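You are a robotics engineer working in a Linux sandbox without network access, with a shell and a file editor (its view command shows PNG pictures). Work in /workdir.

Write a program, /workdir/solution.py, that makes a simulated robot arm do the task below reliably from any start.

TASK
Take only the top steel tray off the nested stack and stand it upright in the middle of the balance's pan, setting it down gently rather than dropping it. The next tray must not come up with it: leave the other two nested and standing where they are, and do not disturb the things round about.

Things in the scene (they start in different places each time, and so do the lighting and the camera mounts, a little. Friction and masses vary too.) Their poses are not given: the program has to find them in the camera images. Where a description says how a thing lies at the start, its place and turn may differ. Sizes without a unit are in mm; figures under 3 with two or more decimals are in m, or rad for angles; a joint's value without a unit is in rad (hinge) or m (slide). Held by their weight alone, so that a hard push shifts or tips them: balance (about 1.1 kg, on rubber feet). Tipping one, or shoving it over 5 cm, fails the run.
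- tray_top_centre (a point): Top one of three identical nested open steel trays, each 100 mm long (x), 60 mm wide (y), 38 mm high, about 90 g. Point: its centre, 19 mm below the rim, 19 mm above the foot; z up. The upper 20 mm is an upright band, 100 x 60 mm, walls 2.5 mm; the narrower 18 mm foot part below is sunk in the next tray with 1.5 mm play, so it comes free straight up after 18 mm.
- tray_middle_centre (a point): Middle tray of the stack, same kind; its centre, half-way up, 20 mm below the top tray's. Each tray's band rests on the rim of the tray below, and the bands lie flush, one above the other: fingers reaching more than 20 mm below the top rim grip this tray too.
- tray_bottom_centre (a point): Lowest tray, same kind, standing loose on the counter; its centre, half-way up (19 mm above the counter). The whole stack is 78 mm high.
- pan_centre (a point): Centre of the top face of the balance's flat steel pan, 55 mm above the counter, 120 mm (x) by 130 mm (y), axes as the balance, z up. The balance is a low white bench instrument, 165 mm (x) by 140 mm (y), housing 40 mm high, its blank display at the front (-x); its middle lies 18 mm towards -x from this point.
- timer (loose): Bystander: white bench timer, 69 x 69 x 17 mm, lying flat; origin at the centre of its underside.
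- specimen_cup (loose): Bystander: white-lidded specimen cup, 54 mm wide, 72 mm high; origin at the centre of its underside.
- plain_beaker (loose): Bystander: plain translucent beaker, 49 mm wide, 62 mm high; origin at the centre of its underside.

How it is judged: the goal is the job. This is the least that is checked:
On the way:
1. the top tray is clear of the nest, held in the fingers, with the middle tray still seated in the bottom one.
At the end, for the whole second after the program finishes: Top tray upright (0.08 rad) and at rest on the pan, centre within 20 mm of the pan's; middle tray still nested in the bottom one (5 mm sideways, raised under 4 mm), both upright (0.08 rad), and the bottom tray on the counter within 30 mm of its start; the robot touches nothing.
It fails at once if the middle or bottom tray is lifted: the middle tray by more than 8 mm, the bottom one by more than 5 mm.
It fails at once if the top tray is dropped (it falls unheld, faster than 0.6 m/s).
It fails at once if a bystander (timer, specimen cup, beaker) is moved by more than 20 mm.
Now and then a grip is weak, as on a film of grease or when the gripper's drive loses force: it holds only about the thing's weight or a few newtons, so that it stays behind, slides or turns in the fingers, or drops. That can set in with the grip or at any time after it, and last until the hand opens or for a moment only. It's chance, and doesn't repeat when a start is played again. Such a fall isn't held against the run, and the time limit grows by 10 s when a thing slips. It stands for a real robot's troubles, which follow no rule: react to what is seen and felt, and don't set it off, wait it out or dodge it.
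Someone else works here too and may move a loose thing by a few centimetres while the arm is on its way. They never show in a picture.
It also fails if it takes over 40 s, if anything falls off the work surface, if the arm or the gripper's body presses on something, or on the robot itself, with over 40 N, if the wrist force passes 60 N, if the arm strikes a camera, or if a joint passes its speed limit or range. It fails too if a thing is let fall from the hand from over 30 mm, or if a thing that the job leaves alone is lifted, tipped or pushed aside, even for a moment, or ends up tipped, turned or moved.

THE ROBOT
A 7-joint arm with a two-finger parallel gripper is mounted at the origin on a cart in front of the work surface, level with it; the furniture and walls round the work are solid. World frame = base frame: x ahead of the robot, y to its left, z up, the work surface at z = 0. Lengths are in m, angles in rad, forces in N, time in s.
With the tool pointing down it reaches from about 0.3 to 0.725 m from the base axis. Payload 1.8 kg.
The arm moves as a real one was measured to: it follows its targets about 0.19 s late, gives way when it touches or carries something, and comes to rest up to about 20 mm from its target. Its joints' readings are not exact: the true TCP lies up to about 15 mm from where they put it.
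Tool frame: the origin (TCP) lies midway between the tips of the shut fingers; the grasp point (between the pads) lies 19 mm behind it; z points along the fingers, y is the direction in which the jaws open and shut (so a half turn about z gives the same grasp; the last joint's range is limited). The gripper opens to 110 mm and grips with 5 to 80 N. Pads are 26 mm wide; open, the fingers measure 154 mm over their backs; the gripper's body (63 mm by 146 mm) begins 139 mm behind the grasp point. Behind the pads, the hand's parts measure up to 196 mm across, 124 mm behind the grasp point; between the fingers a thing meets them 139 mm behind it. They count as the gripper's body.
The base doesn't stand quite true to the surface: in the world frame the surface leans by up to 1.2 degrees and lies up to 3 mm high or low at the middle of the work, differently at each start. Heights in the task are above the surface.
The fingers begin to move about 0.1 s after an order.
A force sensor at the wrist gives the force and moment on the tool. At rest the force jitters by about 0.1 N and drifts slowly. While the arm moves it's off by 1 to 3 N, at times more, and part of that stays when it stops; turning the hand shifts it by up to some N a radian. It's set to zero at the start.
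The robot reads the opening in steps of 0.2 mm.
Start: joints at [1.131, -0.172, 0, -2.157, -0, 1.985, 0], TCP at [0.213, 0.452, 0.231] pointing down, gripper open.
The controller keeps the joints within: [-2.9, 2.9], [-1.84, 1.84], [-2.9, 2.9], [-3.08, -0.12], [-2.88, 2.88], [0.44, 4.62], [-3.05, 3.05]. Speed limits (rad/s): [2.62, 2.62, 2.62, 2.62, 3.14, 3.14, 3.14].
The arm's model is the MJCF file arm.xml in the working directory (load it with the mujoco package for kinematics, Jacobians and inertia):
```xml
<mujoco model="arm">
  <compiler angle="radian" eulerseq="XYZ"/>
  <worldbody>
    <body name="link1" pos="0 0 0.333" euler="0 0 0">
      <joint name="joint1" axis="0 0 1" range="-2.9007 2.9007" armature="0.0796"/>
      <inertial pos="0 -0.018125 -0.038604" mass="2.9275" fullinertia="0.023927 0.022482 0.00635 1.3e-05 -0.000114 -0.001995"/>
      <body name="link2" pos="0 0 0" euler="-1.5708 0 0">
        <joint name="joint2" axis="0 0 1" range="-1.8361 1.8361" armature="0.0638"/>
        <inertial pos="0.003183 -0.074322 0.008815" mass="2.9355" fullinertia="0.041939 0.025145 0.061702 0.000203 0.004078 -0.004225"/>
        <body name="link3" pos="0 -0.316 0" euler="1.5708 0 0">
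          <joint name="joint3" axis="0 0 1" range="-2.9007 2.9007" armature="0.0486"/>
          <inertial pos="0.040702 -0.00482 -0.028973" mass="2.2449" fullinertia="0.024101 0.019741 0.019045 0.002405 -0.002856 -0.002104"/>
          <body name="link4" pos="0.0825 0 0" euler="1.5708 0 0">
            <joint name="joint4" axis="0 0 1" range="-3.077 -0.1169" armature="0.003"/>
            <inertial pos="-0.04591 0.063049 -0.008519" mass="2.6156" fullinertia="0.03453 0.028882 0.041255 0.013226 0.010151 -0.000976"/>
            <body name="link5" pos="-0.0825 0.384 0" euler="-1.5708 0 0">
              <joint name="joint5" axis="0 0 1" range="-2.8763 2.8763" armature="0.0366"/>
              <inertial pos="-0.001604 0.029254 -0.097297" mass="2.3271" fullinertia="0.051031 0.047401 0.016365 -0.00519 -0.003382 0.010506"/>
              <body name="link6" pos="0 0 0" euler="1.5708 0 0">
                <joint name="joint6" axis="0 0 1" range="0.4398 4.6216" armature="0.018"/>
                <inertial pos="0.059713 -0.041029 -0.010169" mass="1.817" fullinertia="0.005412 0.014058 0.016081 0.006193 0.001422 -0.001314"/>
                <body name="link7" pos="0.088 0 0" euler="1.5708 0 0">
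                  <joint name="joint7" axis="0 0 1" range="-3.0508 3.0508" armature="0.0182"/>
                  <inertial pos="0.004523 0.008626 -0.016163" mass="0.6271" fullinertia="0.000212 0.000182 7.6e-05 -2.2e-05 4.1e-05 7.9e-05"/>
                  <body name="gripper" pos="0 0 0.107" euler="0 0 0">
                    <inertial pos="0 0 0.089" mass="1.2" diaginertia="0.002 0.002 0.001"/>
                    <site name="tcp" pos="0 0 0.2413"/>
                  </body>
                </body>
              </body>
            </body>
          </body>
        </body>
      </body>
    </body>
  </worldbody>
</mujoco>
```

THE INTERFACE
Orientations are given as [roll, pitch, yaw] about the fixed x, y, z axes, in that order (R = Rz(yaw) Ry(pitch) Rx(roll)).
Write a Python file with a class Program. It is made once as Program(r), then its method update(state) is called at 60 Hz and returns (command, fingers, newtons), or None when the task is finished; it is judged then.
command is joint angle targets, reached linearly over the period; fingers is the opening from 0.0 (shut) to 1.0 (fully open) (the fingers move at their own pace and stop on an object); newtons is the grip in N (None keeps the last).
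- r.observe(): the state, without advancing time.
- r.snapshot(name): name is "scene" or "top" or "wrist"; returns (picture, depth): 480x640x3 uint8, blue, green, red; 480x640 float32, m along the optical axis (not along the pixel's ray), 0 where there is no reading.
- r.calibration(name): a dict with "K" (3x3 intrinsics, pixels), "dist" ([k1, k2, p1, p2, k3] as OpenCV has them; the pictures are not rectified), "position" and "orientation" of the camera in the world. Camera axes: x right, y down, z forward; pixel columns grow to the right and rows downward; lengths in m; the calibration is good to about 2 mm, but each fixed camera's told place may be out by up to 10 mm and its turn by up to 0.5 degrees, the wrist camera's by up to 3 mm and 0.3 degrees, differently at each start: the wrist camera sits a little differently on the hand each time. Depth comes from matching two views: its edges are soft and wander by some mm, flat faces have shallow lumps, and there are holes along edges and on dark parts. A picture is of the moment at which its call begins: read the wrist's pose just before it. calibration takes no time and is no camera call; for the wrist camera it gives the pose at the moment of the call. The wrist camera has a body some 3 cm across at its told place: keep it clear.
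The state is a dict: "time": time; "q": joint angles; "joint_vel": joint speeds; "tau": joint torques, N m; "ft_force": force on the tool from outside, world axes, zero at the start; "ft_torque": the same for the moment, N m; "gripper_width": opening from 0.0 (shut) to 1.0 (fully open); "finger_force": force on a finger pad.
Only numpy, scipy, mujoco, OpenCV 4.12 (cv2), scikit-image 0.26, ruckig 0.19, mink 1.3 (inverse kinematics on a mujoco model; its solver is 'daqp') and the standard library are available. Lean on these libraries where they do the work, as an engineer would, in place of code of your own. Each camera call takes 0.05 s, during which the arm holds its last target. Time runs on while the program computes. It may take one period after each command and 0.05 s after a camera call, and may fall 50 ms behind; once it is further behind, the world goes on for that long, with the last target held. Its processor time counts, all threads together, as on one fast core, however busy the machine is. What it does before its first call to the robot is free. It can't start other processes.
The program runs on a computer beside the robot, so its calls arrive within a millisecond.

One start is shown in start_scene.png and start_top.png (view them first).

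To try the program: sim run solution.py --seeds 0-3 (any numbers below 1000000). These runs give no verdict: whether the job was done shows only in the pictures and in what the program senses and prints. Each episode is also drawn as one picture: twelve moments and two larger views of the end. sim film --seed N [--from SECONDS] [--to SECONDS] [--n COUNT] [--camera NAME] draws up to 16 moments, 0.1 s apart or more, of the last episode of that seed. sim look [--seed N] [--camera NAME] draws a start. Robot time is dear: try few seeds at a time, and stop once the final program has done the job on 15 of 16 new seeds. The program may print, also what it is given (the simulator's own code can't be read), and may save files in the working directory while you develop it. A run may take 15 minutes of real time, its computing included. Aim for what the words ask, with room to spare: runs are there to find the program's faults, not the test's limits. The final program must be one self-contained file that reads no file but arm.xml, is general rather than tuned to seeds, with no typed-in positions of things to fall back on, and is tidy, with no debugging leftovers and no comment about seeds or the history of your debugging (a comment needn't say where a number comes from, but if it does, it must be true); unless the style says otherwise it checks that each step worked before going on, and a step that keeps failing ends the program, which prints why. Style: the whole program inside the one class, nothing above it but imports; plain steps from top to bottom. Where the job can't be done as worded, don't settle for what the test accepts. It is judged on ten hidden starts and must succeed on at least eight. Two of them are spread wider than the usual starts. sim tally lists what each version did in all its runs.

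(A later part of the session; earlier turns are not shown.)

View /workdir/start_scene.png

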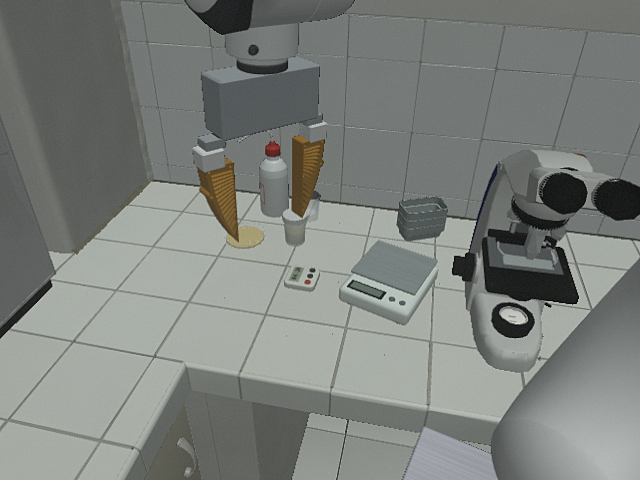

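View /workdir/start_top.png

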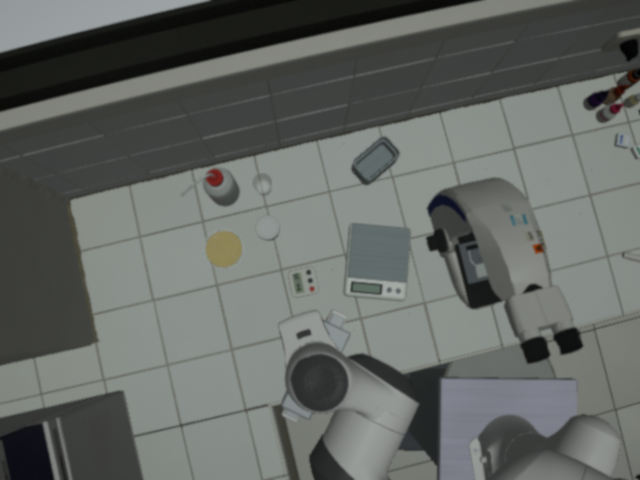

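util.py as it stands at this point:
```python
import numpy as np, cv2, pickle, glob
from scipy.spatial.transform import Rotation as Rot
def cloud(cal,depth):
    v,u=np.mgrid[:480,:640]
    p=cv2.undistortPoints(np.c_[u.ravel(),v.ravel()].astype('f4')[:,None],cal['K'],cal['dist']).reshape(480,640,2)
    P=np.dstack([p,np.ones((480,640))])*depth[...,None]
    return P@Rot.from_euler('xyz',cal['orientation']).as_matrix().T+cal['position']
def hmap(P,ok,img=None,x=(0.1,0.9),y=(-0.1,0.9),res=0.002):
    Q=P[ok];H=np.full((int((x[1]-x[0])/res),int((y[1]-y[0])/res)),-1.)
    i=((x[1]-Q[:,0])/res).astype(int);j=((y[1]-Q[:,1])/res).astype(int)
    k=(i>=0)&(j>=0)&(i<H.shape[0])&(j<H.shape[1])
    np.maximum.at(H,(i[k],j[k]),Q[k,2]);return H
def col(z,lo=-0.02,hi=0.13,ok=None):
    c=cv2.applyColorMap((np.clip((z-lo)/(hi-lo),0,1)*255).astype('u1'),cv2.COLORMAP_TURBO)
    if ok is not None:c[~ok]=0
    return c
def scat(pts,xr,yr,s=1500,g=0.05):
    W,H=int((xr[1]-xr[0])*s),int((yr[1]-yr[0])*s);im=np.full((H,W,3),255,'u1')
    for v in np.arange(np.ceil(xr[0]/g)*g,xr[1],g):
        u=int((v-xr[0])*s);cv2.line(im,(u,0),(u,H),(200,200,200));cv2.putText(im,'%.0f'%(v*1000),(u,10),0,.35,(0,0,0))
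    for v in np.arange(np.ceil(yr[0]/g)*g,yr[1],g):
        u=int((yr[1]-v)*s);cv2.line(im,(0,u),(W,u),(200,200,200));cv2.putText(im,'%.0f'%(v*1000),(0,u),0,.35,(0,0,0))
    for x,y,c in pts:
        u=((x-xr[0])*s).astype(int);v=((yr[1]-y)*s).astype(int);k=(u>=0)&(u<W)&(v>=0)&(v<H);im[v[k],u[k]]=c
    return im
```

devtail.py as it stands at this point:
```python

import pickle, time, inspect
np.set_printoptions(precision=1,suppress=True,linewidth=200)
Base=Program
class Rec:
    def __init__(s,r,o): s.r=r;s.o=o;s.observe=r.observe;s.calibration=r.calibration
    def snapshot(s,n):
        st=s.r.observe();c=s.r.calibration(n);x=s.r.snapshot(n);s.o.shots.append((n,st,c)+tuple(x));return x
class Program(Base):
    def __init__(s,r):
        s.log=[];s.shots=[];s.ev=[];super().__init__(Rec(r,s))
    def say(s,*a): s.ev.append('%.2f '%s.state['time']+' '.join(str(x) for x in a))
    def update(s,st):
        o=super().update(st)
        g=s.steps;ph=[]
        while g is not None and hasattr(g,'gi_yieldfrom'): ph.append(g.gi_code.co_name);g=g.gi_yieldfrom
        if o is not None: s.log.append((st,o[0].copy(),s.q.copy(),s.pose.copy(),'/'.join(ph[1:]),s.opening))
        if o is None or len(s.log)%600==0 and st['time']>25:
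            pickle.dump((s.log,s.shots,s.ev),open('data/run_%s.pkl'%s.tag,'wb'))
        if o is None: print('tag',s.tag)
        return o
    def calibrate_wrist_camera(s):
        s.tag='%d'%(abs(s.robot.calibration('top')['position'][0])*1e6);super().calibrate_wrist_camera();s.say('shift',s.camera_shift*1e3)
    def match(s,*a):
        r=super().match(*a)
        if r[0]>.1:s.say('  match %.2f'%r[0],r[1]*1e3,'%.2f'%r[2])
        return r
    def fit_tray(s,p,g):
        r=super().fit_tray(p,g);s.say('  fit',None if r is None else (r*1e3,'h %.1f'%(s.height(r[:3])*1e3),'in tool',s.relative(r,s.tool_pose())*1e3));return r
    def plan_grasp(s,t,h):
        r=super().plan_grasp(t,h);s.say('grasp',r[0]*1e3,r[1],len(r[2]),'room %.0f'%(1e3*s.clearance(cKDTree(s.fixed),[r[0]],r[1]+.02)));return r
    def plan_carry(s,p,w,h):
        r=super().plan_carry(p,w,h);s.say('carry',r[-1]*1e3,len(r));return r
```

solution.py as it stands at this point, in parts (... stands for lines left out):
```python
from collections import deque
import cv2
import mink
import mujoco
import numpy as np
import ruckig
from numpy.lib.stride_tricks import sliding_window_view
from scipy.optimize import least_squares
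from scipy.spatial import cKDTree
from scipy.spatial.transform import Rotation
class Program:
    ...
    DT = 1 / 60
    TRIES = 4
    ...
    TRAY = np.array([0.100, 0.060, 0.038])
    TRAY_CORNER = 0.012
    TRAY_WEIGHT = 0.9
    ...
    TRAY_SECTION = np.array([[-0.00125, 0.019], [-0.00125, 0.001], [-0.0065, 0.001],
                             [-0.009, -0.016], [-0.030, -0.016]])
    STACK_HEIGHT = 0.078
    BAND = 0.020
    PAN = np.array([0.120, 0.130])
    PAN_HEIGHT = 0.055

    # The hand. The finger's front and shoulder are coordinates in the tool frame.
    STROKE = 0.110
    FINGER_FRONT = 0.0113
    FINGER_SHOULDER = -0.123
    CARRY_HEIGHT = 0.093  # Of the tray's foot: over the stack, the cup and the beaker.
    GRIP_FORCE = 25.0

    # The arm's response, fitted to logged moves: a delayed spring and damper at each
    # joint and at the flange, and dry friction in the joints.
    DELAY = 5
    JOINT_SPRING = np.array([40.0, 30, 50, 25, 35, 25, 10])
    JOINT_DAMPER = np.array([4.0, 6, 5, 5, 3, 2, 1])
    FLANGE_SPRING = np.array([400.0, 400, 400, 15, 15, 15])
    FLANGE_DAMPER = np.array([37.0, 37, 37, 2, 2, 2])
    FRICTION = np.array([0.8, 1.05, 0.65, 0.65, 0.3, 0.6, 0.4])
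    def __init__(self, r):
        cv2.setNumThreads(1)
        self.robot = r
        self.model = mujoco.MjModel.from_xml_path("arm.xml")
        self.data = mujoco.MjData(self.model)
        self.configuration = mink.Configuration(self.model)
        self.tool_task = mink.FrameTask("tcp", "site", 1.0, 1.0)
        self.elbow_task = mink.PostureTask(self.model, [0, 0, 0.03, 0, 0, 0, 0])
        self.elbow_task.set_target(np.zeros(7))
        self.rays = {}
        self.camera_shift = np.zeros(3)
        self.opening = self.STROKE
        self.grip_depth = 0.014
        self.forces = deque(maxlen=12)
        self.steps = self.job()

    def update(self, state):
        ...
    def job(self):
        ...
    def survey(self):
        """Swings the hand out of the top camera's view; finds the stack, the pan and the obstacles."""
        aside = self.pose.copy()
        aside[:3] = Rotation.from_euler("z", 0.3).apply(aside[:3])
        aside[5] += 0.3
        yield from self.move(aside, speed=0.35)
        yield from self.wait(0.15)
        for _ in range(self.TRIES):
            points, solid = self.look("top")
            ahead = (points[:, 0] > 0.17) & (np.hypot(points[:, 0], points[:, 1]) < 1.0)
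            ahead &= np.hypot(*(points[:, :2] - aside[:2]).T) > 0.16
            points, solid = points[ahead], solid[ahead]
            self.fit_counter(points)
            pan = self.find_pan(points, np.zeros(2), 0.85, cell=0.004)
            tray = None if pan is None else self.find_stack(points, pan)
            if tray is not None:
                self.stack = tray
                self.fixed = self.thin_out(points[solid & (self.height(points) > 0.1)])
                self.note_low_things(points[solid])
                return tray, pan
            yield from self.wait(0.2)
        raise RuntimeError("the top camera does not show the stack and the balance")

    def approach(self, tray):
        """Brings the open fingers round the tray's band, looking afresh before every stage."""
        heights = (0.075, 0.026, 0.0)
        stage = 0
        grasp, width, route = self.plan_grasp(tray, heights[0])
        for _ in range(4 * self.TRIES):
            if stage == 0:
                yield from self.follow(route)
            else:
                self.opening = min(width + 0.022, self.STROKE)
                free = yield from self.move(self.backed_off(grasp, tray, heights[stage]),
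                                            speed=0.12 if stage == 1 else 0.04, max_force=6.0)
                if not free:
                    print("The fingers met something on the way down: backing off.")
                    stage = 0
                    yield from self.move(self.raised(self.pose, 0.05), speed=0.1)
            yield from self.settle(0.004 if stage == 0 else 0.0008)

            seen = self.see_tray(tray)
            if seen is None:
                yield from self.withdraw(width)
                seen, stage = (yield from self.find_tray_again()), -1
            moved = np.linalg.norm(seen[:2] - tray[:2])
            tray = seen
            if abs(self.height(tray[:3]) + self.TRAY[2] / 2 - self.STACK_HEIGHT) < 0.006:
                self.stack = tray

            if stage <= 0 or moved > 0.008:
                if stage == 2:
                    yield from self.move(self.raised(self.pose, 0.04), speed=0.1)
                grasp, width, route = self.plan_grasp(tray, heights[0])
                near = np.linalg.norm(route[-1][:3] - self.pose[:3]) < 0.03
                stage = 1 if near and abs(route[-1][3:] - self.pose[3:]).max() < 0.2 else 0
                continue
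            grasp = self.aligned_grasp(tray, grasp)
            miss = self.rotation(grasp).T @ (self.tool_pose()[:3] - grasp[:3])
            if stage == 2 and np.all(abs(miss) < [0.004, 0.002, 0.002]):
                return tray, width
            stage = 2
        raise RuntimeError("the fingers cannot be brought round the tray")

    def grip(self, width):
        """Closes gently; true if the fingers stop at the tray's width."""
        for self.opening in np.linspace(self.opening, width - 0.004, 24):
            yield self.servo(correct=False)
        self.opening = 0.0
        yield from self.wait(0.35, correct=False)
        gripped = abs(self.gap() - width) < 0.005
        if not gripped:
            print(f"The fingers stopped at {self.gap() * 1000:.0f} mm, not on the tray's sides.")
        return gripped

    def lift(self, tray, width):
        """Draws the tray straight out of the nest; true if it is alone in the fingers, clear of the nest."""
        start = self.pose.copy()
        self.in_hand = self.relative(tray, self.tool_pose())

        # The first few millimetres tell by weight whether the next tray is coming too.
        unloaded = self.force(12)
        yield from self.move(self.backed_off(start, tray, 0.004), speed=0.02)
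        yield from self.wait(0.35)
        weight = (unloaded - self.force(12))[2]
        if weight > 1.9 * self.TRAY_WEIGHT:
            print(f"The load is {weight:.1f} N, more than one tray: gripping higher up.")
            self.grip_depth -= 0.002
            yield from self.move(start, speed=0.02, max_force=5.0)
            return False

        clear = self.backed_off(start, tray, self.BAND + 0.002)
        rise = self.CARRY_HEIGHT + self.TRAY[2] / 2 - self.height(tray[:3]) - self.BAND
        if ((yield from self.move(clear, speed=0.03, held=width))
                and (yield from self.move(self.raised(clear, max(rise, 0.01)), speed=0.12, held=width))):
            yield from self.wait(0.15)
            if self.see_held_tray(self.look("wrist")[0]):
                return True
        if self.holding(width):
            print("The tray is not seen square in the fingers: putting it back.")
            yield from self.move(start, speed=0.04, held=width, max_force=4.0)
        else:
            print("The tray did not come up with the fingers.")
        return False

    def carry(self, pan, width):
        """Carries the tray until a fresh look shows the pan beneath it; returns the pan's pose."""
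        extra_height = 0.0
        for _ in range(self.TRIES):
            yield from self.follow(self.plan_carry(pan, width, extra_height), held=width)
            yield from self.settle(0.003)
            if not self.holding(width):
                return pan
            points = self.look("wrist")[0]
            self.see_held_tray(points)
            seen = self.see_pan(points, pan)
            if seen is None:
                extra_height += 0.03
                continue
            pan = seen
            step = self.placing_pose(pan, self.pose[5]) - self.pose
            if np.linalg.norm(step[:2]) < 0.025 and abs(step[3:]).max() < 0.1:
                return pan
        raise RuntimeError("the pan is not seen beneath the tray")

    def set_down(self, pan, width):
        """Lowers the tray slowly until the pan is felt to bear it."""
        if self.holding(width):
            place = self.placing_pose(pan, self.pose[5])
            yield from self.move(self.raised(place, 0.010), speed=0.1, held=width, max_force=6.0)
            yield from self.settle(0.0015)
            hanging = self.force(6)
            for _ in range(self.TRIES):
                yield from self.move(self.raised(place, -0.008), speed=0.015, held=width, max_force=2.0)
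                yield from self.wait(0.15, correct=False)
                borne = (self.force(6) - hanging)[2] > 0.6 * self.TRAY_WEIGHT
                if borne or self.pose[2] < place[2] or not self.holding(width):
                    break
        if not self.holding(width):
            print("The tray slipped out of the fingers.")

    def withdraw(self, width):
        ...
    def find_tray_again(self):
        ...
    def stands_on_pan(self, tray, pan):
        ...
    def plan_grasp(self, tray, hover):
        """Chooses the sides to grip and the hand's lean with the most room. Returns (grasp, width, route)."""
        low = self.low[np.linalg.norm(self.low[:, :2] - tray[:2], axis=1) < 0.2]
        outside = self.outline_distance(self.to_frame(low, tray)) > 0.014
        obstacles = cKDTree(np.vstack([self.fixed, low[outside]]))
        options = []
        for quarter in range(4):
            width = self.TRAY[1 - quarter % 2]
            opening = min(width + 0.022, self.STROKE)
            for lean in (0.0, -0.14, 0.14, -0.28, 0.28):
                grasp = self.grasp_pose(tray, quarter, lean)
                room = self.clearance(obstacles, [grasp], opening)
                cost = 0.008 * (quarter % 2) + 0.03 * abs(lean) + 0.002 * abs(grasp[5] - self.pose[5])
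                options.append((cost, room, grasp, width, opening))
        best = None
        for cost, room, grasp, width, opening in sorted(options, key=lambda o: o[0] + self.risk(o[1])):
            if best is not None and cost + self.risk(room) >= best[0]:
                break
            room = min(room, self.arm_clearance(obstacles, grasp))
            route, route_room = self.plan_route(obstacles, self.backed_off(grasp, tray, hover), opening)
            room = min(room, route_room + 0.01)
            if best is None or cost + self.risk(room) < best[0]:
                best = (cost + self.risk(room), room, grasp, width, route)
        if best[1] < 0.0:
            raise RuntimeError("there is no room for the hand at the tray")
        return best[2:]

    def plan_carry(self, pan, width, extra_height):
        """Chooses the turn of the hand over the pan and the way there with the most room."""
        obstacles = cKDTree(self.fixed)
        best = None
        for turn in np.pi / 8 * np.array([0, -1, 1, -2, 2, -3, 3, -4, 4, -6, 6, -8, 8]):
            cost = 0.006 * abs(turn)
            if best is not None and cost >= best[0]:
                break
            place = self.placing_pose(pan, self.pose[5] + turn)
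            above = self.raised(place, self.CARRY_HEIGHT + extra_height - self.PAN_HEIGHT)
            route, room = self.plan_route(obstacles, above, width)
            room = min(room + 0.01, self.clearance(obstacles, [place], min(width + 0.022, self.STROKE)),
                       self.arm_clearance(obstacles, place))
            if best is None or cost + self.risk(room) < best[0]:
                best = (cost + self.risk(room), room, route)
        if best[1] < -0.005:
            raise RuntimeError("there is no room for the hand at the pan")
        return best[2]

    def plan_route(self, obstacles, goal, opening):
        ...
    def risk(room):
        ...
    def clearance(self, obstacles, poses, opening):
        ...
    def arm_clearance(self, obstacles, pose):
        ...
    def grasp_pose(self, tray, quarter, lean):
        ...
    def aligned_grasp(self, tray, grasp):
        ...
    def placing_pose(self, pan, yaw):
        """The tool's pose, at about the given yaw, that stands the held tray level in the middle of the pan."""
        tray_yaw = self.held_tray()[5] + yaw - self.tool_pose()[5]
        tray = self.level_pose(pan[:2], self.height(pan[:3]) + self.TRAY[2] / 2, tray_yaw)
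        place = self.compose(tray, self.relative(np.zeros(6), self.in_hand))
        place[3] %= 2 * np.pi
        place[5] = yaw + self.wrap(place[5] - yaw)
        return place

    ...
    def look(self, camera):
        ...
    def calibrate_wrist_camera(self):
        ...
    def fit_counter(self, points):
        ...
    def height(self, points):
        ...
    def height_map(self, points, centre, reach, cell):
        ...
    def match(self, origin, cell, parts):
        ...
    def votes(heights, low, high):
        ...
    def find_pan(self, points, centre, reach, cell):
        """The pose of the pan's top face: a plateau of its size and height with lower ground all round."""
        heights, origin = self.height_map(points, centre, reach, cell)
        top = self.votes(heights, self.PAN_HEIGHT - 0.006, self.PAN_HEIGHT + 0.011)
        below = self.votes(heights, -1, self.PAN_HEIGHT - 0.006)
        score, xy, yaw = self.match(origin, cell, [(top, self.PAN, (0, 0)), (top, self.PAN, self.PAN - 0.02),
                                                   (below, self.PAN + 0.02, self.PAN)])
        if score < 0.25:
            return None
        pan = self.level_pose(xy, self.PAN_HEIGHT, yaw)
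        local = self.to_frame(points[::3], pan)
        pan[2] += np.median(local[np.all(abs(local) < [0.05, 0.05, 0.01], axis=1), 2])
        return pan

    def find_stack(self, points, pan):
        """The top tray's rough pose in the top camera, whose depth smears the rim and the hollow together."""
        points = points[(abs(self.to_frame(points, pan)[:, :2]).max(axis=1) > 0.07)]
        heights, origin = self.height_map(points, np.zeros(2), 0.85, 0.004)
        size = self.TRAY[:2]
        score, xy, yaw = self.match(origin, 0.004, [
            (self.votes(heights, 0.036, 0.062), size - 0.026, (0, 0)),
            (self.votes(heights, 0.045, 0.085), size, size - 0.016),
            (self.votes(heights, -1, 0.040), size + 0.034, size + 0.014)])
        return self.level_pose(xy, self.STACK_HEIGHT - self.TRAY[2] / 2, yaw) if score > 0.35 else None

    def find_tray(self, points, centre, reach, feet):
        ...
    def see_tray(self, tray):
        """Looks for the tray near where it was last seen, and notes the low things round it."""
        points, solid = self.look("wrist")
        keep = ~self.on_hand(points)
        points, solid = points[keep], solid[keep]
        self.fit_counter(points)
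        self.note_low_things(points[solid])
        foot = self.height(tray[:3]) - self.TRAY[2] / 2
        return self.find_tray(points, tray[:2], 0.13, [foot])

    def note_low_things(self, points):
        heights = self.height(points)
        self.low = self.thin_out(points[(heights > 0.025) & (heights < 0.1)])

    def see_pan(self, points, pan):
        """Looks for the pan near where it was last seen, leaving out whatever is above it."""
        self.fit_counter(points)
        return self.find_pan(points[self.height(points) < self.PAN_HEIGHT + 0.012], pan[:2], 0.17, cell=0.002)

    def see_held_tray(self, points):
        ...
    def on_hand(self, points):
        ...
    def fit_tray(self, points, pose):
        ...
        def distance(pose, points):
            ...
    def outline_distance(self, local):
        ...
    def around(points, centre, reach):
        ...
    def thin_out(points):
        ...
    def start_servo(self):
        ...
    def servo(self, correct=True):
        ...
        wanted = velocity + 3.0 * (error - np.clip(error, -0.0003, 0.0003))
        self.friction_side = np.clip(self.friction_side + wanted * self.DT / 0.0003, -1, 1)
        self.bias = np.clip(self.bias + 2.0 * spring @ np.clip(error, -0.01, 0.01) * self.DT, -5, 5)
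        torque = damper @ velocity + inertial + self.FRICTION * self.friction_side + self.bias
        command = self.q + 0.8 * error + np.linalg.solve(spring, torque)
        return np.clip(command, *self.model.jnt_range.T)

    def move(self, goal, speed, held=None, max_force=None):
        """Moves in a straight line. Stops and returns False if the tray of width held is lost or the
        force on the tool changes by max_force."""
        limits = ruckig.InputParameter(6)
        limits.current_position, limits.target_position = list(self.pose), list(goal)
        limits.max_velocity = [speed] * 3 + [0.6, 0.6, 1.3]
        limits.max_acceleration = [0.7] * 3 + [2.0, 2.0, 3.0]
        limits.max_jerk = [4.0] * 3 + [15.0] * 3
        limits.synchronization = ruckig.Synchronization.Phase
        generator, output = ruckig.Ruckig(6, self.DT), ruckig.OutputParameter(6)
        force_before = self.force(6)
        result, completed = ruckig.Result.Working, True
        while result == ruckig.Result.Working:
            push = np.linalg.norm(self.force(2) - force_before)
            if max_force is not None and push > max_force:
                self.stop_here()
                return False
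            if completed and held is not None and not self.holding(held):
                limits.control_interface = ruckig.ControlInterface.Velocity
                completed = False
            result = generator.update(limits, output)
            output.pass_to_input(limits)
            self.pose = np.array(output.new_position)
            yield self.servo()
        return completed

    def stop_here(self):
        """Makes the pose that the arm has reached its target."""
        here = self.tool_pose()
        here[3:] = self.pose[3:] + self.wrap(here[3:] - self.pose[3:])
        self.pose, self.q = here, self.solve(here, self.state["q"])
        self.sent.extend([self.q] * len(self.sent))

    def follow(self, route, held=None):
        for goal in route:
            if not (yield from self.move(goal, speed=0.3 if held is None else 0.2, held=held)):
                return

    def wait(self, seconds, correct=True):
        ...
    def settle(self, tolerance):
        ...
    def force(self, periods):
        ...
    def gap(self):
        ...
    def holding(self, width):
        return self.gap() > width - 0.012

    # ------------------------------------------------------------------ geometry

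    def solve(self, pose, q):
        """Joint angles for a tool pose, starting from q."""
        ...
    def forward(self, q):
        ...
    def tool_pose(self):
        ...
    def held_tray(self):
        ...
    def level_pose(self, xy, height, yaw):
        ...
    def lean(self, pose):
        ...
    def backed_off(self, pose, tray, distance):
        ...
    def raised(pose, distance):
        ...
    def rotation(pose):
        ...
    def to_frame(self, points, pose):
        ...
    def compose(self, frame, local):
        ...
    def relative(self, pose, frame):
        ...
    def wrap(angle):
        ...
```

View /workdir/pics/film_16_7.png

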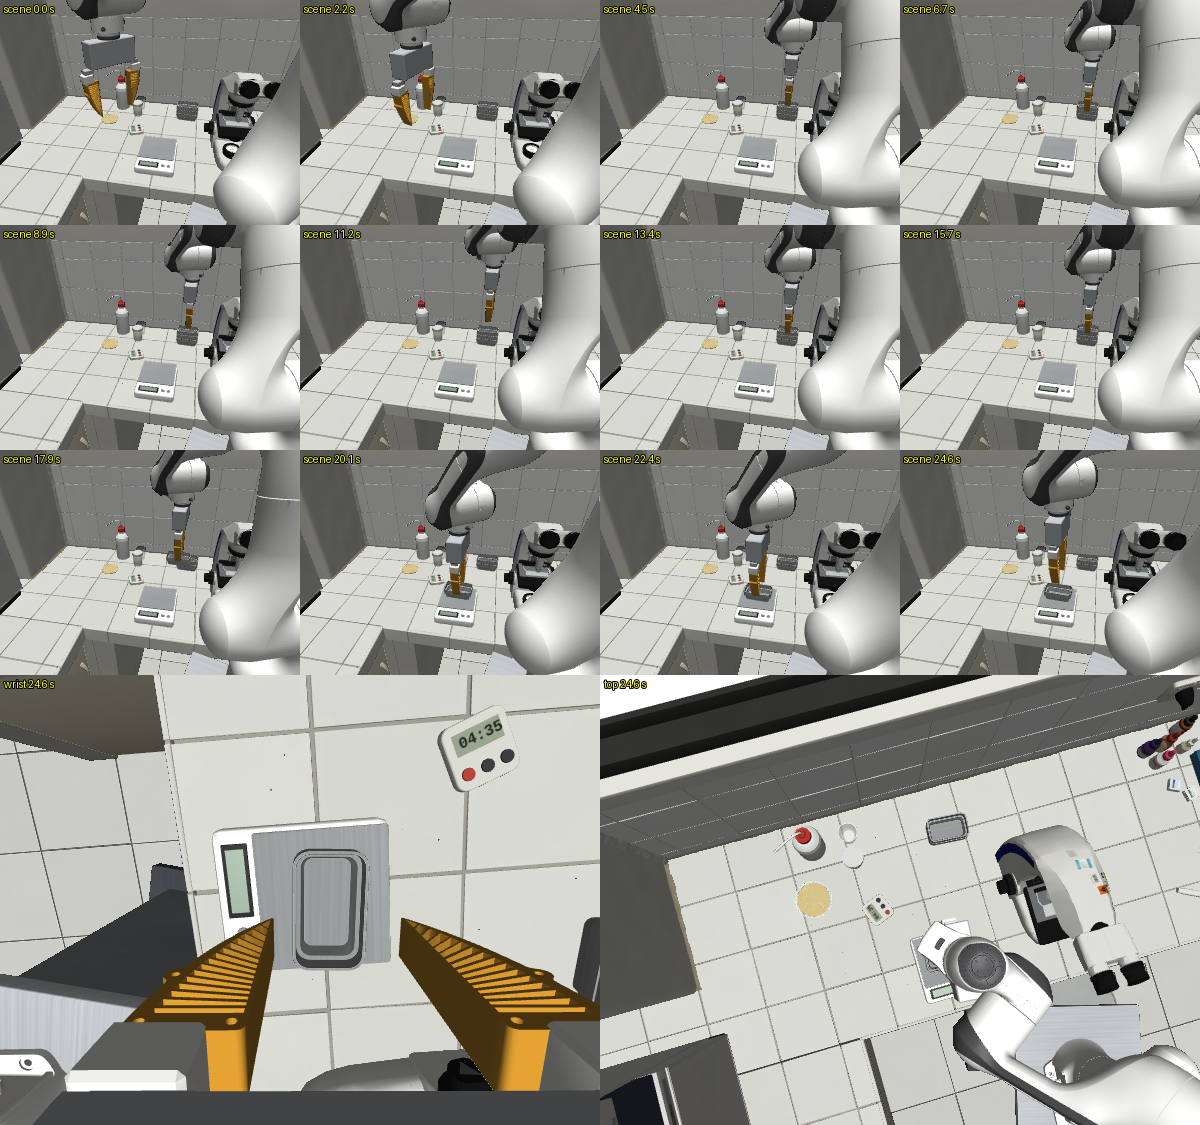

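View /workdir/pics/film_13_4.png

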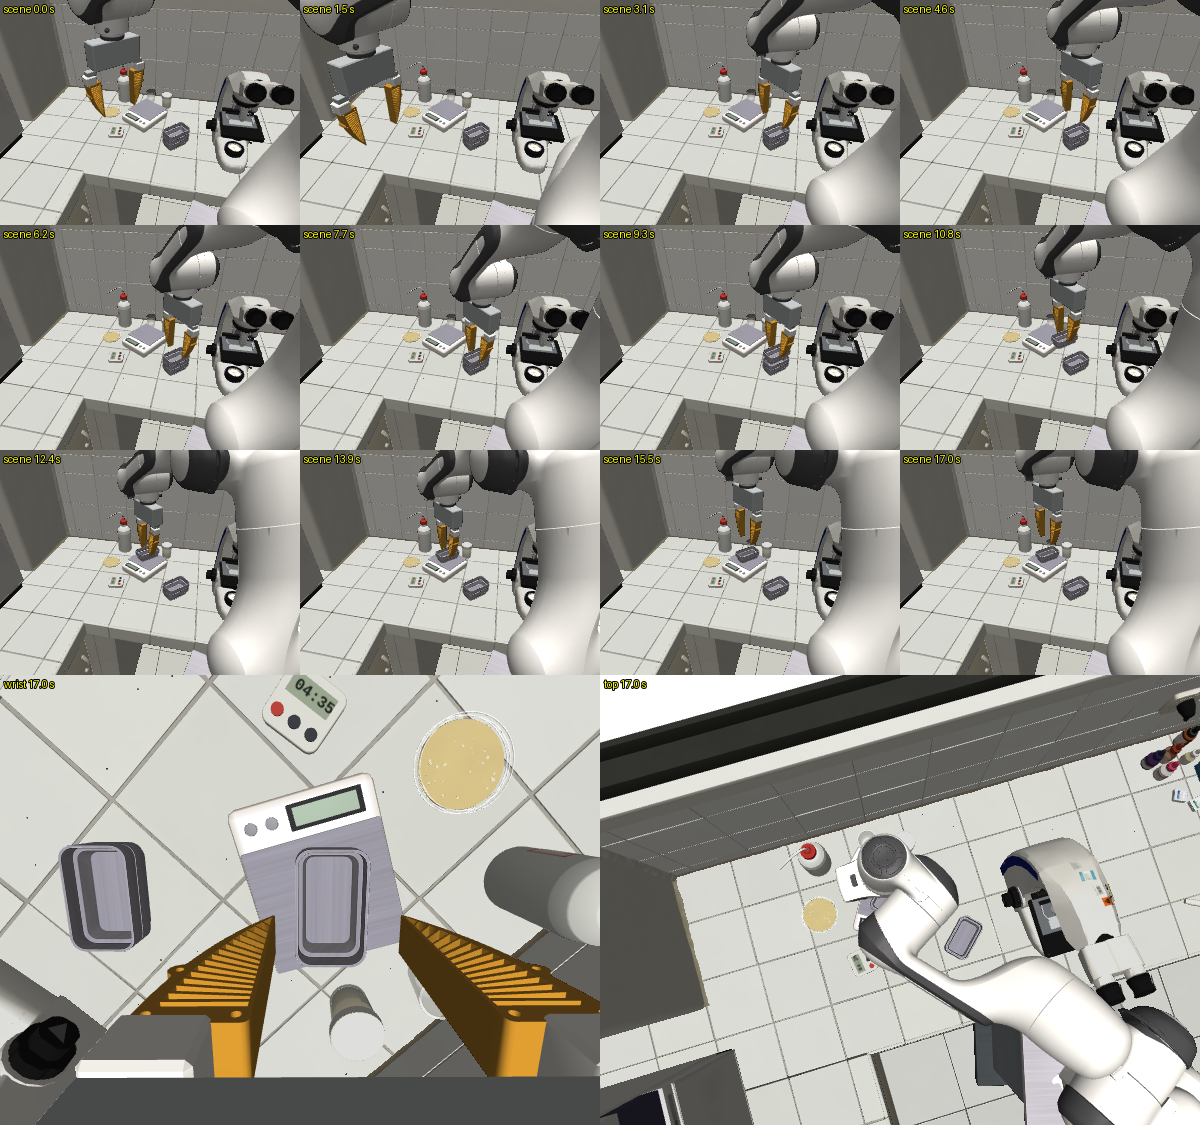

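```bash
cd /workdir; cat > ed.py <<'E'
s=open('solution.py').read()
def rep(a,b):
    global s
    assert s.count(a)==1,(a,s.count(a)); s=s.replace(a,b)
def between(a,b,new):
    global s
    i=s.index(a);j=s.index(b,i);s=s[:i]+new+s[j:]
def save(): open('solution.py','w').write(s)
E
python3 - <<'E'
from ed import *
rep("CARRY_HEIGHT = 0.093","CARRY_HEIGHT = 0.088")
rep("0.004 if stage == 0 else 0.0008)","(0.004, 0.002, 0.0008)[stage])")
between("    def grip(self","    def carry",'''    def grip(self, width):
        """Closes gently; true if the fingers stop at the tray's width and press as ordered."""
        for self.opening in np.linspace(self.opening, width - 0.004, 24):
            yield self.servo(correct=False)
        self.opening = 0.0
        yield from self.wait(0.35, correct=False)
        gripped = abs(self.gap() - width) < 0.006 and self.firm(width)
        if not gripped:
            print(f"Poor grip: {self.gap() * 1000:.0f} mm wide, {self.state['finger_force']:.0f} N.")
        return gripped

    def lift(self, tray, width):
        """Draws the tray straight out of the nest; true if it is alone in a firm grip, clear of the nest."""
        start = self.pose.copy()
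        self.in_hand = self.relative(tray, self.tool_pose())

        # The first few millimetres tell by weight whether the next tray is coming too.
        unloaded = self.force(12)
        yield from self.move(self.backed_off(start, tray, 0.004), speed=0.02)
        yield from self.wait(0.35)
        weight = (unloaded - self.force(12))[2]
        if weight > self.most_weight:
            print(f"The load is {weight:.1f} N, heavy for one tray: gripping higher up.")
            self.grip_depth = 0.011
            self.most_weight = 2.4 * self.TRAY_WEIGHT
            yield from self.move(start, speed=0.02, max_force=5.0)
            return False

        clear = self.backed_off(start, tray, self.BAND + 0.002)
        rise = self.CARRY_HEIGHT + self.TRAY[2] / 2 - self.height(tray[:3]) - self.BAND
        for goal, speed in ((clear, 0.03), (self.raised(clear, max(rise, 0.01)), 0.12)):
            if self.firm(width):
                yield from self.move(goal, speed, keep=lambda: self.firm(width))
        yield from self.wait(0.15)
        if self.firm(width) and self.see_held_tray(self.look("wrist")[0]):
            if self.in_hand[2] < self.TRAY[2] / 2 - 0.007:
                return True
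        if self.holding(width):
            print("The grip is weak or the tray has slid: putting it back.")
            yield from self.move(start, speed=0.05, keep=lambda: self.holding(width), max_force=4.0)
        else:
            print("The tray did not come up with the fingers.")
        return False

''')
rep("extra_height), held=width)","extra_height), speed=0.2,\n                                   keep=lambda: self.holding(width))")
rep("yield from self.follow(route)","yield from self.follow(route, speed=0.3)")
rep("speed=0.1, held=width, max_force=6.0)","speed=0.1, max_force=6.0)")
rep("speed=0.015, held=width, max_force=2.0)","speed=0.015, keep=lambda: self.holding(width),\n                                     max_force=2.0)")
between("    def move(self","        limits = ruckig",'''    def move(self, goal, speed, keep=None, max_force=None):
        """Moves in a straight line. Stops and returns False if the condition keep() no longer holds
        or the force on the tool changes by max_force."""
''')
rep("held is not None and not self.holding(held)","keep is not None and not keep()")
between("    def follow(","    def wait",'''    def follow(self, route, speed, keep=None):
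        for goal in route:
            if not (yield from self.move(goal, speed, keep)):
                return

''')
rep('''width - 0.012

''','''width - 0.012

    def firm(self, width):
        return self.holding(width) and self.state["finger_force"] > 0.6 * self.GRIP_FORCE

''')
rep("        self.grip_depth = 0.014\n","        self.grip_depth = 0.014\n        self.most_weight = 1.9 * self.TRAY_WEIGHT\n")
rep("self.level_pose(pan[:2], self.height(pan[:3]) + self.TRAY[2] / 2, tray_yaw)","self.level_pose(pan[:2], self.PAN_HEIGHT + self.TRAY[2] / 2, tray_yaw)")
between("        if score < 0.25:","    def find_stack",'''        return self.level_pose(xy, self.PAN_HEIGHT, yaw) if score > 0.25 else None

''')
rep('''                self.fixed = self.thin_out(points[solid & (self.height(points) > 0.1)])
''','''                self.tall = self.thin_out(points[solid & (self.height(points) > 0.1)])
                self.tall_shift = np.zeros(3)
''')
rep("np.vstack([self.fixed, low[outside]])","np.vstack([self.tall + self.tall_shift, low[outside]])")
rep("cKDTree(self.fixed)","cKDTree(self.tall + self.tall_shift)")
rep('''        self.note_low_things(points[solid])
        foot''','''        self.note_low_things(points[solid])
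        self.align_tall_things(points[solid])
        foot''')
rep('''    def see_pan''','''    def align_tall_things(self, points):
        """Shifts the top camera's view of the wall and furniture to where the wrist camera sees them."""
        points = self.thin_out(points[self.height(points) > 0.13])
        tree = cKDTree(self.tall)
        for _ in range(10):
            distance, nearest = tree.query(points - self.tall_shift, distance_upper_bound=0.03)
            paired = np.isfinite(distance)
            if paired.sum() < 100:
                return
            shift = (points[paired] - self.tall[nearest[paired]]).mean(axis=0)
            self.tall_shift[:2] = np.clip(shift[:2], -0.025, 0.025)

    def see_pan''')
rep("if best[1] < 0.0:","if best[1] < -0.005:")
save()
E
sed -i 's/cKDTree(s.fixed)/cKDTree(s.tall+s.tall_shift)/; s/len(r\[2\]),/len(r[2]),"shift",s.tall_shift*1e3,/' devtail.py
cat > offplan.py <<'E'
from util import *
import time
from solution import Program
np.set_printoptions(precision=1,suppress=True,linewidth=200)
from scipy.spatial import cKDTree
class R:
    def observe(s):return s.sh[1]
    def calibration(s,n):return s.sh[2]
    def snapshot(s,n):return s.sh[3:]
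def load(f):
    log,shots,ev=pickle.load(open(f,'rb'));r=R();p=Program(r);r.sh=shots[0];p.state=r.sh[1];p.start_servo();p.calibrate_wrist_camera()
    r.sh=shots[1];p.move=p.wait=lambda *a,**k:iter(())
    try:next(p.survey())
    except StopIteration as e:tray,pan=e.value
    p.start_servo();return p,r,shots,tray,pan
if __name__=='__main__':
  for f in sorted(glob.glob('data/run*')):
    p,r,shots,tray,pan=load(f);r.sh=shots[2];t=time.process_time();s=p.see_tray(tray);print(f,(s-tray)[:2]*1e3,p.tall_shift*1e3,'%.2f'%(time.process_time()-t))
  p,r,shots,tray,pan=load('data/run_297663.pkl');p.low=p.low[:0];q0,p0=p.q.copy(),p.pose.copy();st0=p.state
  rng=np.random.default_rng(0)
  def pos(m):
    while True:
        xy=rng.uniform([.25,.2],[.7,.55]);w=.785-xy@[.968,.25];d=cKDTree(p.tall[:,:2][p.tall[:,2]<.45]).query(xy)[0]
        if np.hypot(*xy)<.725 and m<d<m+.04:return xy
  for k in range(50):
    p.q,p.pose,p.state=q0,p0,st0;xy=pos(.062);tr=p.level_pose(xy,.059,rng.uniform(0,np.pi));T=cKDTree(p.tall)
    o='%s d%.0f yaw %.1f'%(xy*1e3,cKDTree(p.tall[:,:2][p.tall[:,2]<.45]).query(xy)[0]*1e3,tr[5])
    try:
        t=time.process_time();g,w,route=p.plan_grasp(tr,.075);o+=' w%.2f lean %.2f room %.0f arm %.0f n%d %.2fs'%(w,g[4],1e3*p.clearance(T,[g],min(w+.022,.11)),1e3*min(.1,p.arm_clearance(T,g)),len(route),time.process_time()-t)
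        q=p.q
        for b in np.linspace(p.pose,p.raised(g,.05),12):q=p.solve(b,q)
        p.q=q;p.pose=p.raised(g,.05);p.state=dict(st0,q=q);p.in_hand=p.relative(tr,g);pn=p.level_pose(pos(.075),.055,0)
        t=time.process_time();ro=p.plan_carry(pn,w,0);o+=' | %s turn %.1f n%d room %.0f %.2fs'%(pn[:2]*1e3,ro[-1][5]-g[5],len(ro),1e3*p.clearance(T,np.vstack([np.linspace(a,b,20) for a,b in zip([p.pose]+ro,ro+[p.placing_pose(pn,ro[-1][5])])]),w),time.process_time()-t)
    except RuntimeError as e:o+=' '+str(e)
    print(o)
E
OMP_NUM_THREADS=1 OPENBLAS_NUM_THREADS=1 python3 offplan.py
```

```text
data/run_274104.pkl [  8.3 -12.8] [0. 0. 0.] 0.31
data/run_286985.pkl [12.   0.2] [16.4  0.6  0. ] 0.34
data/run_287649.pkl [ 2.2 -0.4] [4.1 2.5 0. ] 0.23
data/run_288606.pkl [ 5.9 -6.3] [0. 0. 0.] 0.23
data/run_295587.pkl [-2.4 -7.3] [0. 0. 0.] 0.26
data/run_297663.pkl [ 2.9 -8. ] [4.7 2.  0. ] 0.25
data/run_316385.pkl [ 2.3 -5.8] [ 2.3 -7.8  0. ] 0.29
Traceback (most recent call last):
  File "/workdir/offplan.py", line 18, in <module>
    p,r,shots,tray,pan=load(f);r.sh=shots[2];t=time.process_time();s=p.see_tray(tray);print(f,(s-tray)[:2]*1e3,p.tall_shift*1e3,'%.2f'%(time.process_time()-t))
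                                                                                               ~^~~~~
TypeError: unsupported operand type(s) for -: 'NoneType' and 'float'
```

```bash
cd /workdir; python3 - <<'E'
from ed import *
rep('''        foot = self.height(tray[:3]) - self.TRAY[2] / 2
''','')
rep('''        points, solid = self.look("wrist")
        keep = ~self.on_hand(points)
        points, solid = points[keep], solid[keep]
''','''        foot = self.height(tray[:3]) - self.TRAY[2] / 2
        points, solid = self.look("wrist")
        things = ~self.on_hand(points)
        points, solid = points[things], solid[things]
''')
save()
E
OMP_NUM_THREADS=1 OPENBLAS_NUM_THREADS=1 python3 offplan.py
```

```text
data/run_274104.pkl [  8.3 -12.9] [0. 0. 0.] 0.29
data/run_286985.pkl [12.   0.2] [16.4  0.6  0. ] 0.25
data/run_287649.pkl [ 2.3 -0.4] [4.1 2.5 0. ] 0.28
data/run_288606.pkl [ 6.  -6.4] [0. 0. 0.] 0.21
data/run_295587.pkl [-2.4 -7.2] [0. 0. 0.] 0.24
data/run_297663.pkl [ 2.9 -8. ] [4.7 2.  0. ] 0.27
data/run_316385.pkl [ 2.4 -5.7] [ 2.3 -7.8  0. ] 0.26
data/run_329469.pkl [14.9 -9. ] [0. 0. 0.] 0.26
data/run_333401.pkl [  8.3 -22. ] [5. 3. 0.] 0.27
[268.4 205.8] d93 yaw 2.6 w0.06 lean 0.15 room 40 arm 42 n1 0.07s | [425.  247.3] turn -0.0 n1 room 40 0.05s
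[650.6 279.5] d76 yaw 2.0 w0.10 lean -0.30 room 40 arm 34 n1 0.11s | [604.2 283.8] turn 0.4 n1 room 40 0.09s
[644.4 220.5] d96 yaw 1.1 w0.06 lean -0.16 room 35 arm 100 n1 0.08s | [608.3 280.7] turn 0.0 n1 room 40 0.05s
[339.3 231.8] d93 yaw 1.8 w0.06 lean -0.01 room 40 arm 37 n1 0.05s | [591.  374.1] turn 0.0 n1 room 40 0.05s
[466.  281.3] d101 yaw 2.5 w0.06 lean 0.00 room 40 arm 100 n1 0.07s | [669.  214.2] turn 0.4 n2 room 21 0.28s
[351.6 243.6] d102 yaw 0.9 w0.06 lean -0.02 room 35 arm 100 n1 0.06s | [631.7 250.9] turn 0.0 n2 room 23 0.31s
[639.2 220.8] d97 yaw 1.2 w0.06 lean 0.02 room 40 arm 100 n1 0.04s | [361.2 249.4] turn -0.4 n2 room 27 0.13s
[510.3 267.9] d80 yaw 1.7 w0.06 lean -0.01 room 40 arm 100 n1 0.06s | [393.9 265.6] turn 0.0 n1 room 40 0.03s
[552.6 268.3] d78 yaw 1.8 w0.06 lean -0.01 room 36 arm 100 n1 0.05s | [584.8 262. ] turn 0.0 n1 room 35 0.04s
[307.3 225.7] d97 yaw 0.2 w0.10 lean -0.01 room 40 arm 35 n1 0.04s | [473.5 257.2] turn -0.0 n1 room 40 0.03s
[610.4 368.4] d89 yaw 2.6 w0.06 lean 0.01 room 33 arm 100 n1 0.04s | [661.2 222.8] turn 0.4 n1 room 24 0.08s
[625.7 333.6] d85 yaw 1.0 w0.06 lean -0.16 room 34 arm 100 n1 0.04s | [644.9 230.4] turn 0.0 n1 room 35 0.04s
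[629.7 348.4] d77 yaw 3.1 w0.06 lean 0.16 room 40 arm 100 n1 0.08s | [565.7 302.9] turn -0.0 n1 room 40 0.04s
[595.4 399.7] d96 yaw 0.3 w0.06 lean 0.02 room 40 arm 100 n1 0.05s | [588.9 353.7] turn -0.0 n1 room 40 0.04s
[654.5 230.1] d83 yaw 2.2 w0.10 lean -0.16 room 40 arm 100 n1 0.04s | [397.6 261.4] turn -1.2 n2 room 24 0.34s
[500.6 277.9] d92 yaw 1.8 w0.06 lean -0.01 room 40 arm 100 n1 0.06s | [572.5 426.1] turn 0.0 n1 room 40 0.05s
[665.7 253.2] d69 yaw 1.9 w0.10 lean -0.30 room 40 arm 28 n1 0.08s | [365.3 225.4] turn -0.8 n2 room 18 0.29s
[586.9 425.3] d96 yaw 2.3 w0.06 lean -0.00 room 32 arm 100 n1 0.06s | [620.3 262.7] turn -0.4 n1 room 31 0.08s
[292.6 201.7] d79 yaw 1.0 w0.06 lean 0.26 room 30 arm 100 n1 0.07s | [623.8 260.6] turn 1.2 n1 room 37 0.15s
[592.2 238.4] d68 yaw 2.0 w0.10 lean -0.02 room 40 arm 100 n2 0.06s | [563.1 268.4] turn 0.4 n1 room 40 0.06s
[652.6 216.9] d89 yaw 0.6 w0.06 lean -0.16 room 40 arm 100 n1 0.05s | [523.  267.1] turn -1.6 n2 room 33 0.17s
[336.3 223.6] d85 yaw 2.4 w0.06 lean 0.00 room 40 arm 32 n1 0.04s | [619.6 339.4] turn 0.4 n1 room 31 0.06s
[475.4 264.2] d85 yaw 0.9 w0.06 lean 0.12 room 31 arm 100 n1 0.05s | [593. 415.] turn 1.6 n1 room 40 0.18s
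[480.5 268.1] d89 yaw 2.5 w0.06 lean 0.14 room 40 arm 100 n1 0.05s | [640.8 310.6] turn 0.4 n1 room 40 0.07s
[575.1 251.6] d69 yaw 0.9 w0.06 lean -0.02 room 40 arm 100 n1 0.05s | [578.8 398.9] turn 0.0 n1 room 33 0.04s
[652.9 259.5] d80 yaw 0.5 w0.06 lean -0.16 room 28 arm 100 n1 0.09s | [304.9 226.8] turn -0.8 n2 room 28 0.13s
[490.4 258. ] d77 yaw 2.5 w0.06 lean 0.15 room 27 arm 100 n1 0.05s | [462.9 275.8] turn -0.0 n1 room 32 0.04s
[308.8 229.3] d100 yaw 1.0 w0.06 lean -0.02 room 36 arm 38 n1 0.04s | [589.8 369.8] turn 0.4 n1 room 32 0.07s
[650.4 293. ] d74 yaw 0.0 w0.06 lean 0.16 room 40 arm 100 n1 0.05s | [574.5 436.8] turn -0.0 n1 room 40 0.05s
[420.3 241.6] d75 yaw 1.3 w0.06 lean 0.12 room 40 arm 100 n1 0.04s | [568.8 280.8] turn 0.0 n1 room 40 0.03s
[587.5 257.4] d80 yaw 2.2 w0.10 lean -0.02 room 40 arm 100 n1 0.04s | [588.2 295.8] turn 0.0 n1 room 40 0.03s
[672.1 208.8] d73 yaw 0.6 w0.06 lean -0.16 room 31 arm 100 n1 0.05s | [612.9 357.9] turn -0.0 n1 room 28 0.04s
[605.3 265.6] d97 yaw 1.0 w0.06 lean -0.02 room 40 arm 100 n1 0.05s | [650.1 226.4] turn 1.6 n1 room 28 0.19s
[463.9 245.5] d65 yaw 1.2 w0.06 lean 0.26 room 34 arm 100 n1 0.04s | [421.4 285.3] turn 0.0 n1 room 40 0.05s
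[677.6 210.7] d67 yaw 0.2 w0.06 lean -0.30 room 40 arm 21 n1 0.10s | [607.9 316.1] turn -0.0 n1 room 40 0.04s
[464.2 252.2] d72 yaw 0.3 w0.10 lean -0.01 room 40 arm 100 n1 0.05s | [542.6 296. ] turn -0.0 n1 room 40 0.04s
[626.7 205.1] d81 yaw 2.3 w0.10 lean -0.02 room 39 arm 100 n1 0.05s | [485.8 534.7] turn 0.0 n1 room 38 0.05s
[423.3 260.8] d90 yaw 2.4 w0.06 lean 0.00 room 40 arm 100 n1 0.06s | [634.5 246.5] turn 0.4 n2 room 40 0.14s
[605.5 362.7] d96 yaw 2.3 w0.06 lean -0.00 room 32 arm 100 n1 0.06s | [436.9 263.9] turn 0.0 n1 room 27 0.04s
[339.9 212. ] d73 yaw 3.1 w0.10 lean 0.12 room 40 arm 100 n1 0.05s | [617.8 243.3] turn -0.0 n1 room 24 0.20s
[631.6 290.3] d93 yaw 0.8 w0.06 lean -0.16 room 40 arm 100 n1 0.05s | [630.7 247.8] turn 0.0 n1 room 40 0.04s
[630.3 312.9] d87 yaw 0.5 w0.06 lean -0.16 room 37 arm 100 n1 0.05s | [598.6 268.9] turn -0.0 n1 room 34 0.03s
[516.6 272.5] d84 yaw 1.9 w0.06 lean -0.01 room 40 arm 100 n1 0.04s | [417.5 274. ] turn 0.0 n1 room 40 0.04s
[529.4 267.9] d77 yaw 2.2 w0.06 lean 0.14 room 40 arm 100 n1 0.05s | [539.9 274.3] turn 0.0 n1 room 40 0.04s
[351.8 211.4] d70 yaw 0.6 w0.10 lean 0.14 room 40 arm 44 n1 0.04s | [503.9 266.9] turn -0.0 n1 room 40 0.03s
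[629.7 201.3] d83 yaw 2.1 w0.10 lean -0.02 room 39 arm 100 n2 0.05s | [635.5 200.1] turn 0.0 n1 room 34 0.03s
[532.9 288. ] d97 yaw 0.7 w0.06 lean -0.02 room 39 arm 100 n1 0.05s | [593.9 285.1] turn -0.0 n1 room 40 0.03s
[634.  262.8] d97 yaw 1.5 w0.06 lean -0.16 room 30 arm 100 n1 0.05s | [498.1 260.8] turn -2.4 n2 room 35 0.24s
[634.9 324.9] d79 yaw 1.8 w0.10 lean 0.02 room 34 arm 100 n1 0.06s | [635.6 227.3] turn -0.4 n1 room 25 0.08s
[422.5 257.7] d87 yaw 1.2 w0.06 lean 0.12 room 40 arm 100 n1 0.06s | [279.8 214.5] turn 0.0 n1 room 40 0.04s
```

```bash
cd /workdir; cat > droptail.py <<'E'

Dev=Program
class Program(Dev):
    n=0
    def plan_carry(s,p,w,h):
        if not hasattr(s,'a'): s.a=s.pose[:2].copy();s.b=p[:2].copy()
        return super().plan_carry(p,w,h)
    def update(s,st):
        o=super().update(st)
        if o is not None and hasattr(s,'a') and s.n<9:
            u=np.linalg.norm(s.tool_pose()[:2]-s.a)/np.linalg.norm(s.b-s.a)
            if s.n or u>.1+.5*(int(s.tag)%7)/6:
                if not s.n: print('drop at',u)
                s.n+=1;return o[0],(st['gripper_width']+.03),o[2]
        return o
E
cat solution.py devtail.py | sed 's/cost = 0.008 \* (quarter % 2) + 0.03 \* abs(lean)/cost = -0.05 * (quarter % 2) - 0.1 * abs(lean)/' > devlong.py; sim run devlong.py --seeds 20
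cat solution.py devtail.py droptail.py > devdrop.py; sim run devdrop.py --seeds 21-25
```

```text
seed 20: ran (16.79 s, 0.23 s of it while the program computed)
  peaks (forces smoothed over 0.04 s; joint_speed as a share of its limit): {'wrist_N': 2.42, 'joint_speed': 0.31}; upsets: ['balance was moved 26 mm at 2.3 s']
  printed:
    The tray stands upright 2 mm from the middle of the pan.
    tag 302965
seed 20 drawn, picture: /workdir/pics/film_17_20.png
1 run
seed 21: ran (33.59 s, 0.84 s of it while the program computed)
  peaks (forces smoothed over 0.04 s; joint_speed as a share of its limit): {'wrist_N': 2.28, 'joint_speed': 0.55}
  printed:
    The load is 1.8 N, heavy for one tray: gripping higher up.
    The tray does not stand in the middle of the pan: taking it again.
    drop at 0.5230427803601063
    The tray slipped out of the fingers.
    The tray stands upright 19 mm from the middle of the pan.
    The tray does not stand in the middle of the pan: taking it again.
    Poor grip: 59 mm wide, 3 N.
    The tray stands upright 19 mm from the middle of the pan.
    The tray does not stand in the middle of the pan: taking it again.
    The tray stands upright 2 mm from the middle of the pan.
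    tag 337979
seed 22: ran (23.0 s, 0.47 s of it while the program computed)
  peaks (forces smoothed over 0.04 s; joint_speed as a share of its limit): {'wrist_N': 2.65, 'joint_speed': 0.48}
  printed:
    drop at 0.4510248668842571
    The tray slipped out of the fingers.
    The tray stands upright 21 mm from the middle of the pan.
    The tray does not stand in the middle of the pan: taking it again.
    The tray stands upright 2 mm from the middle of the pan.
    tag 324307
seed 23: ran (15.62 s, 0.72 s of it while the program computed)
  peaks (forces smoothed over 0.04 s; joint_speed as a share of its limit): {'wrist_N': 1.93, 'joint_speed': 0.56}; upsets: ['balance was moved 27 mm at 2.8 s']
  printed:
    drop at 0.10169388445047106
    The tray slipped out of the fingers.
    Stopped at 14.3 s: the top tray is not seen standing open side up
    tag 287084
seed 24: ran (24.98 s, 0.47 s of it while the program computed)
  peaks (forces smoothed over 0.04 s; joint_speed as a share of its limit): {'wrist_N': 2.58, 'joint_speed': 0.36}; upsets: ['balance was moved 35 mm at 0.5 s']
  printed:
    drop at 0.26804332926297275
    The tray slipped out of the fingers.
    The tray does not stand in the middle of the pan: taking it again.
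    The tray stands upright 2 mm from the middle of the pan.
    tag 293603
seed 25: ran (28.0 s, 0.45 s of it while the program computed)
  peaks (forces smoothed over 0.04 s; joint_speed as a share of its limit): {'wrist_N': 2.12, 'joint_speed': 0.46}
  printed:
    drop at 0.5297891419149846
    The tray slipped out of the fingers.
    The tray does not stand in the middle of the pan: taking it again.
    The tray stands upright 3 mm from the middle of the pan.
    tag 315796
seed 21 drawn, picture: /workdir/pics/film_22_21.png
seed 22 drawn, picture: /workdir/pics/film_22_22.png
seed 23 drawn, picture: /workdir/pics/film_22_23.png
seed 24 drawn, picture: /workdir/pics/film_22_24.png
seed 25 drawn, picture: /workdir/pics/film_22_25.png
5 run
```

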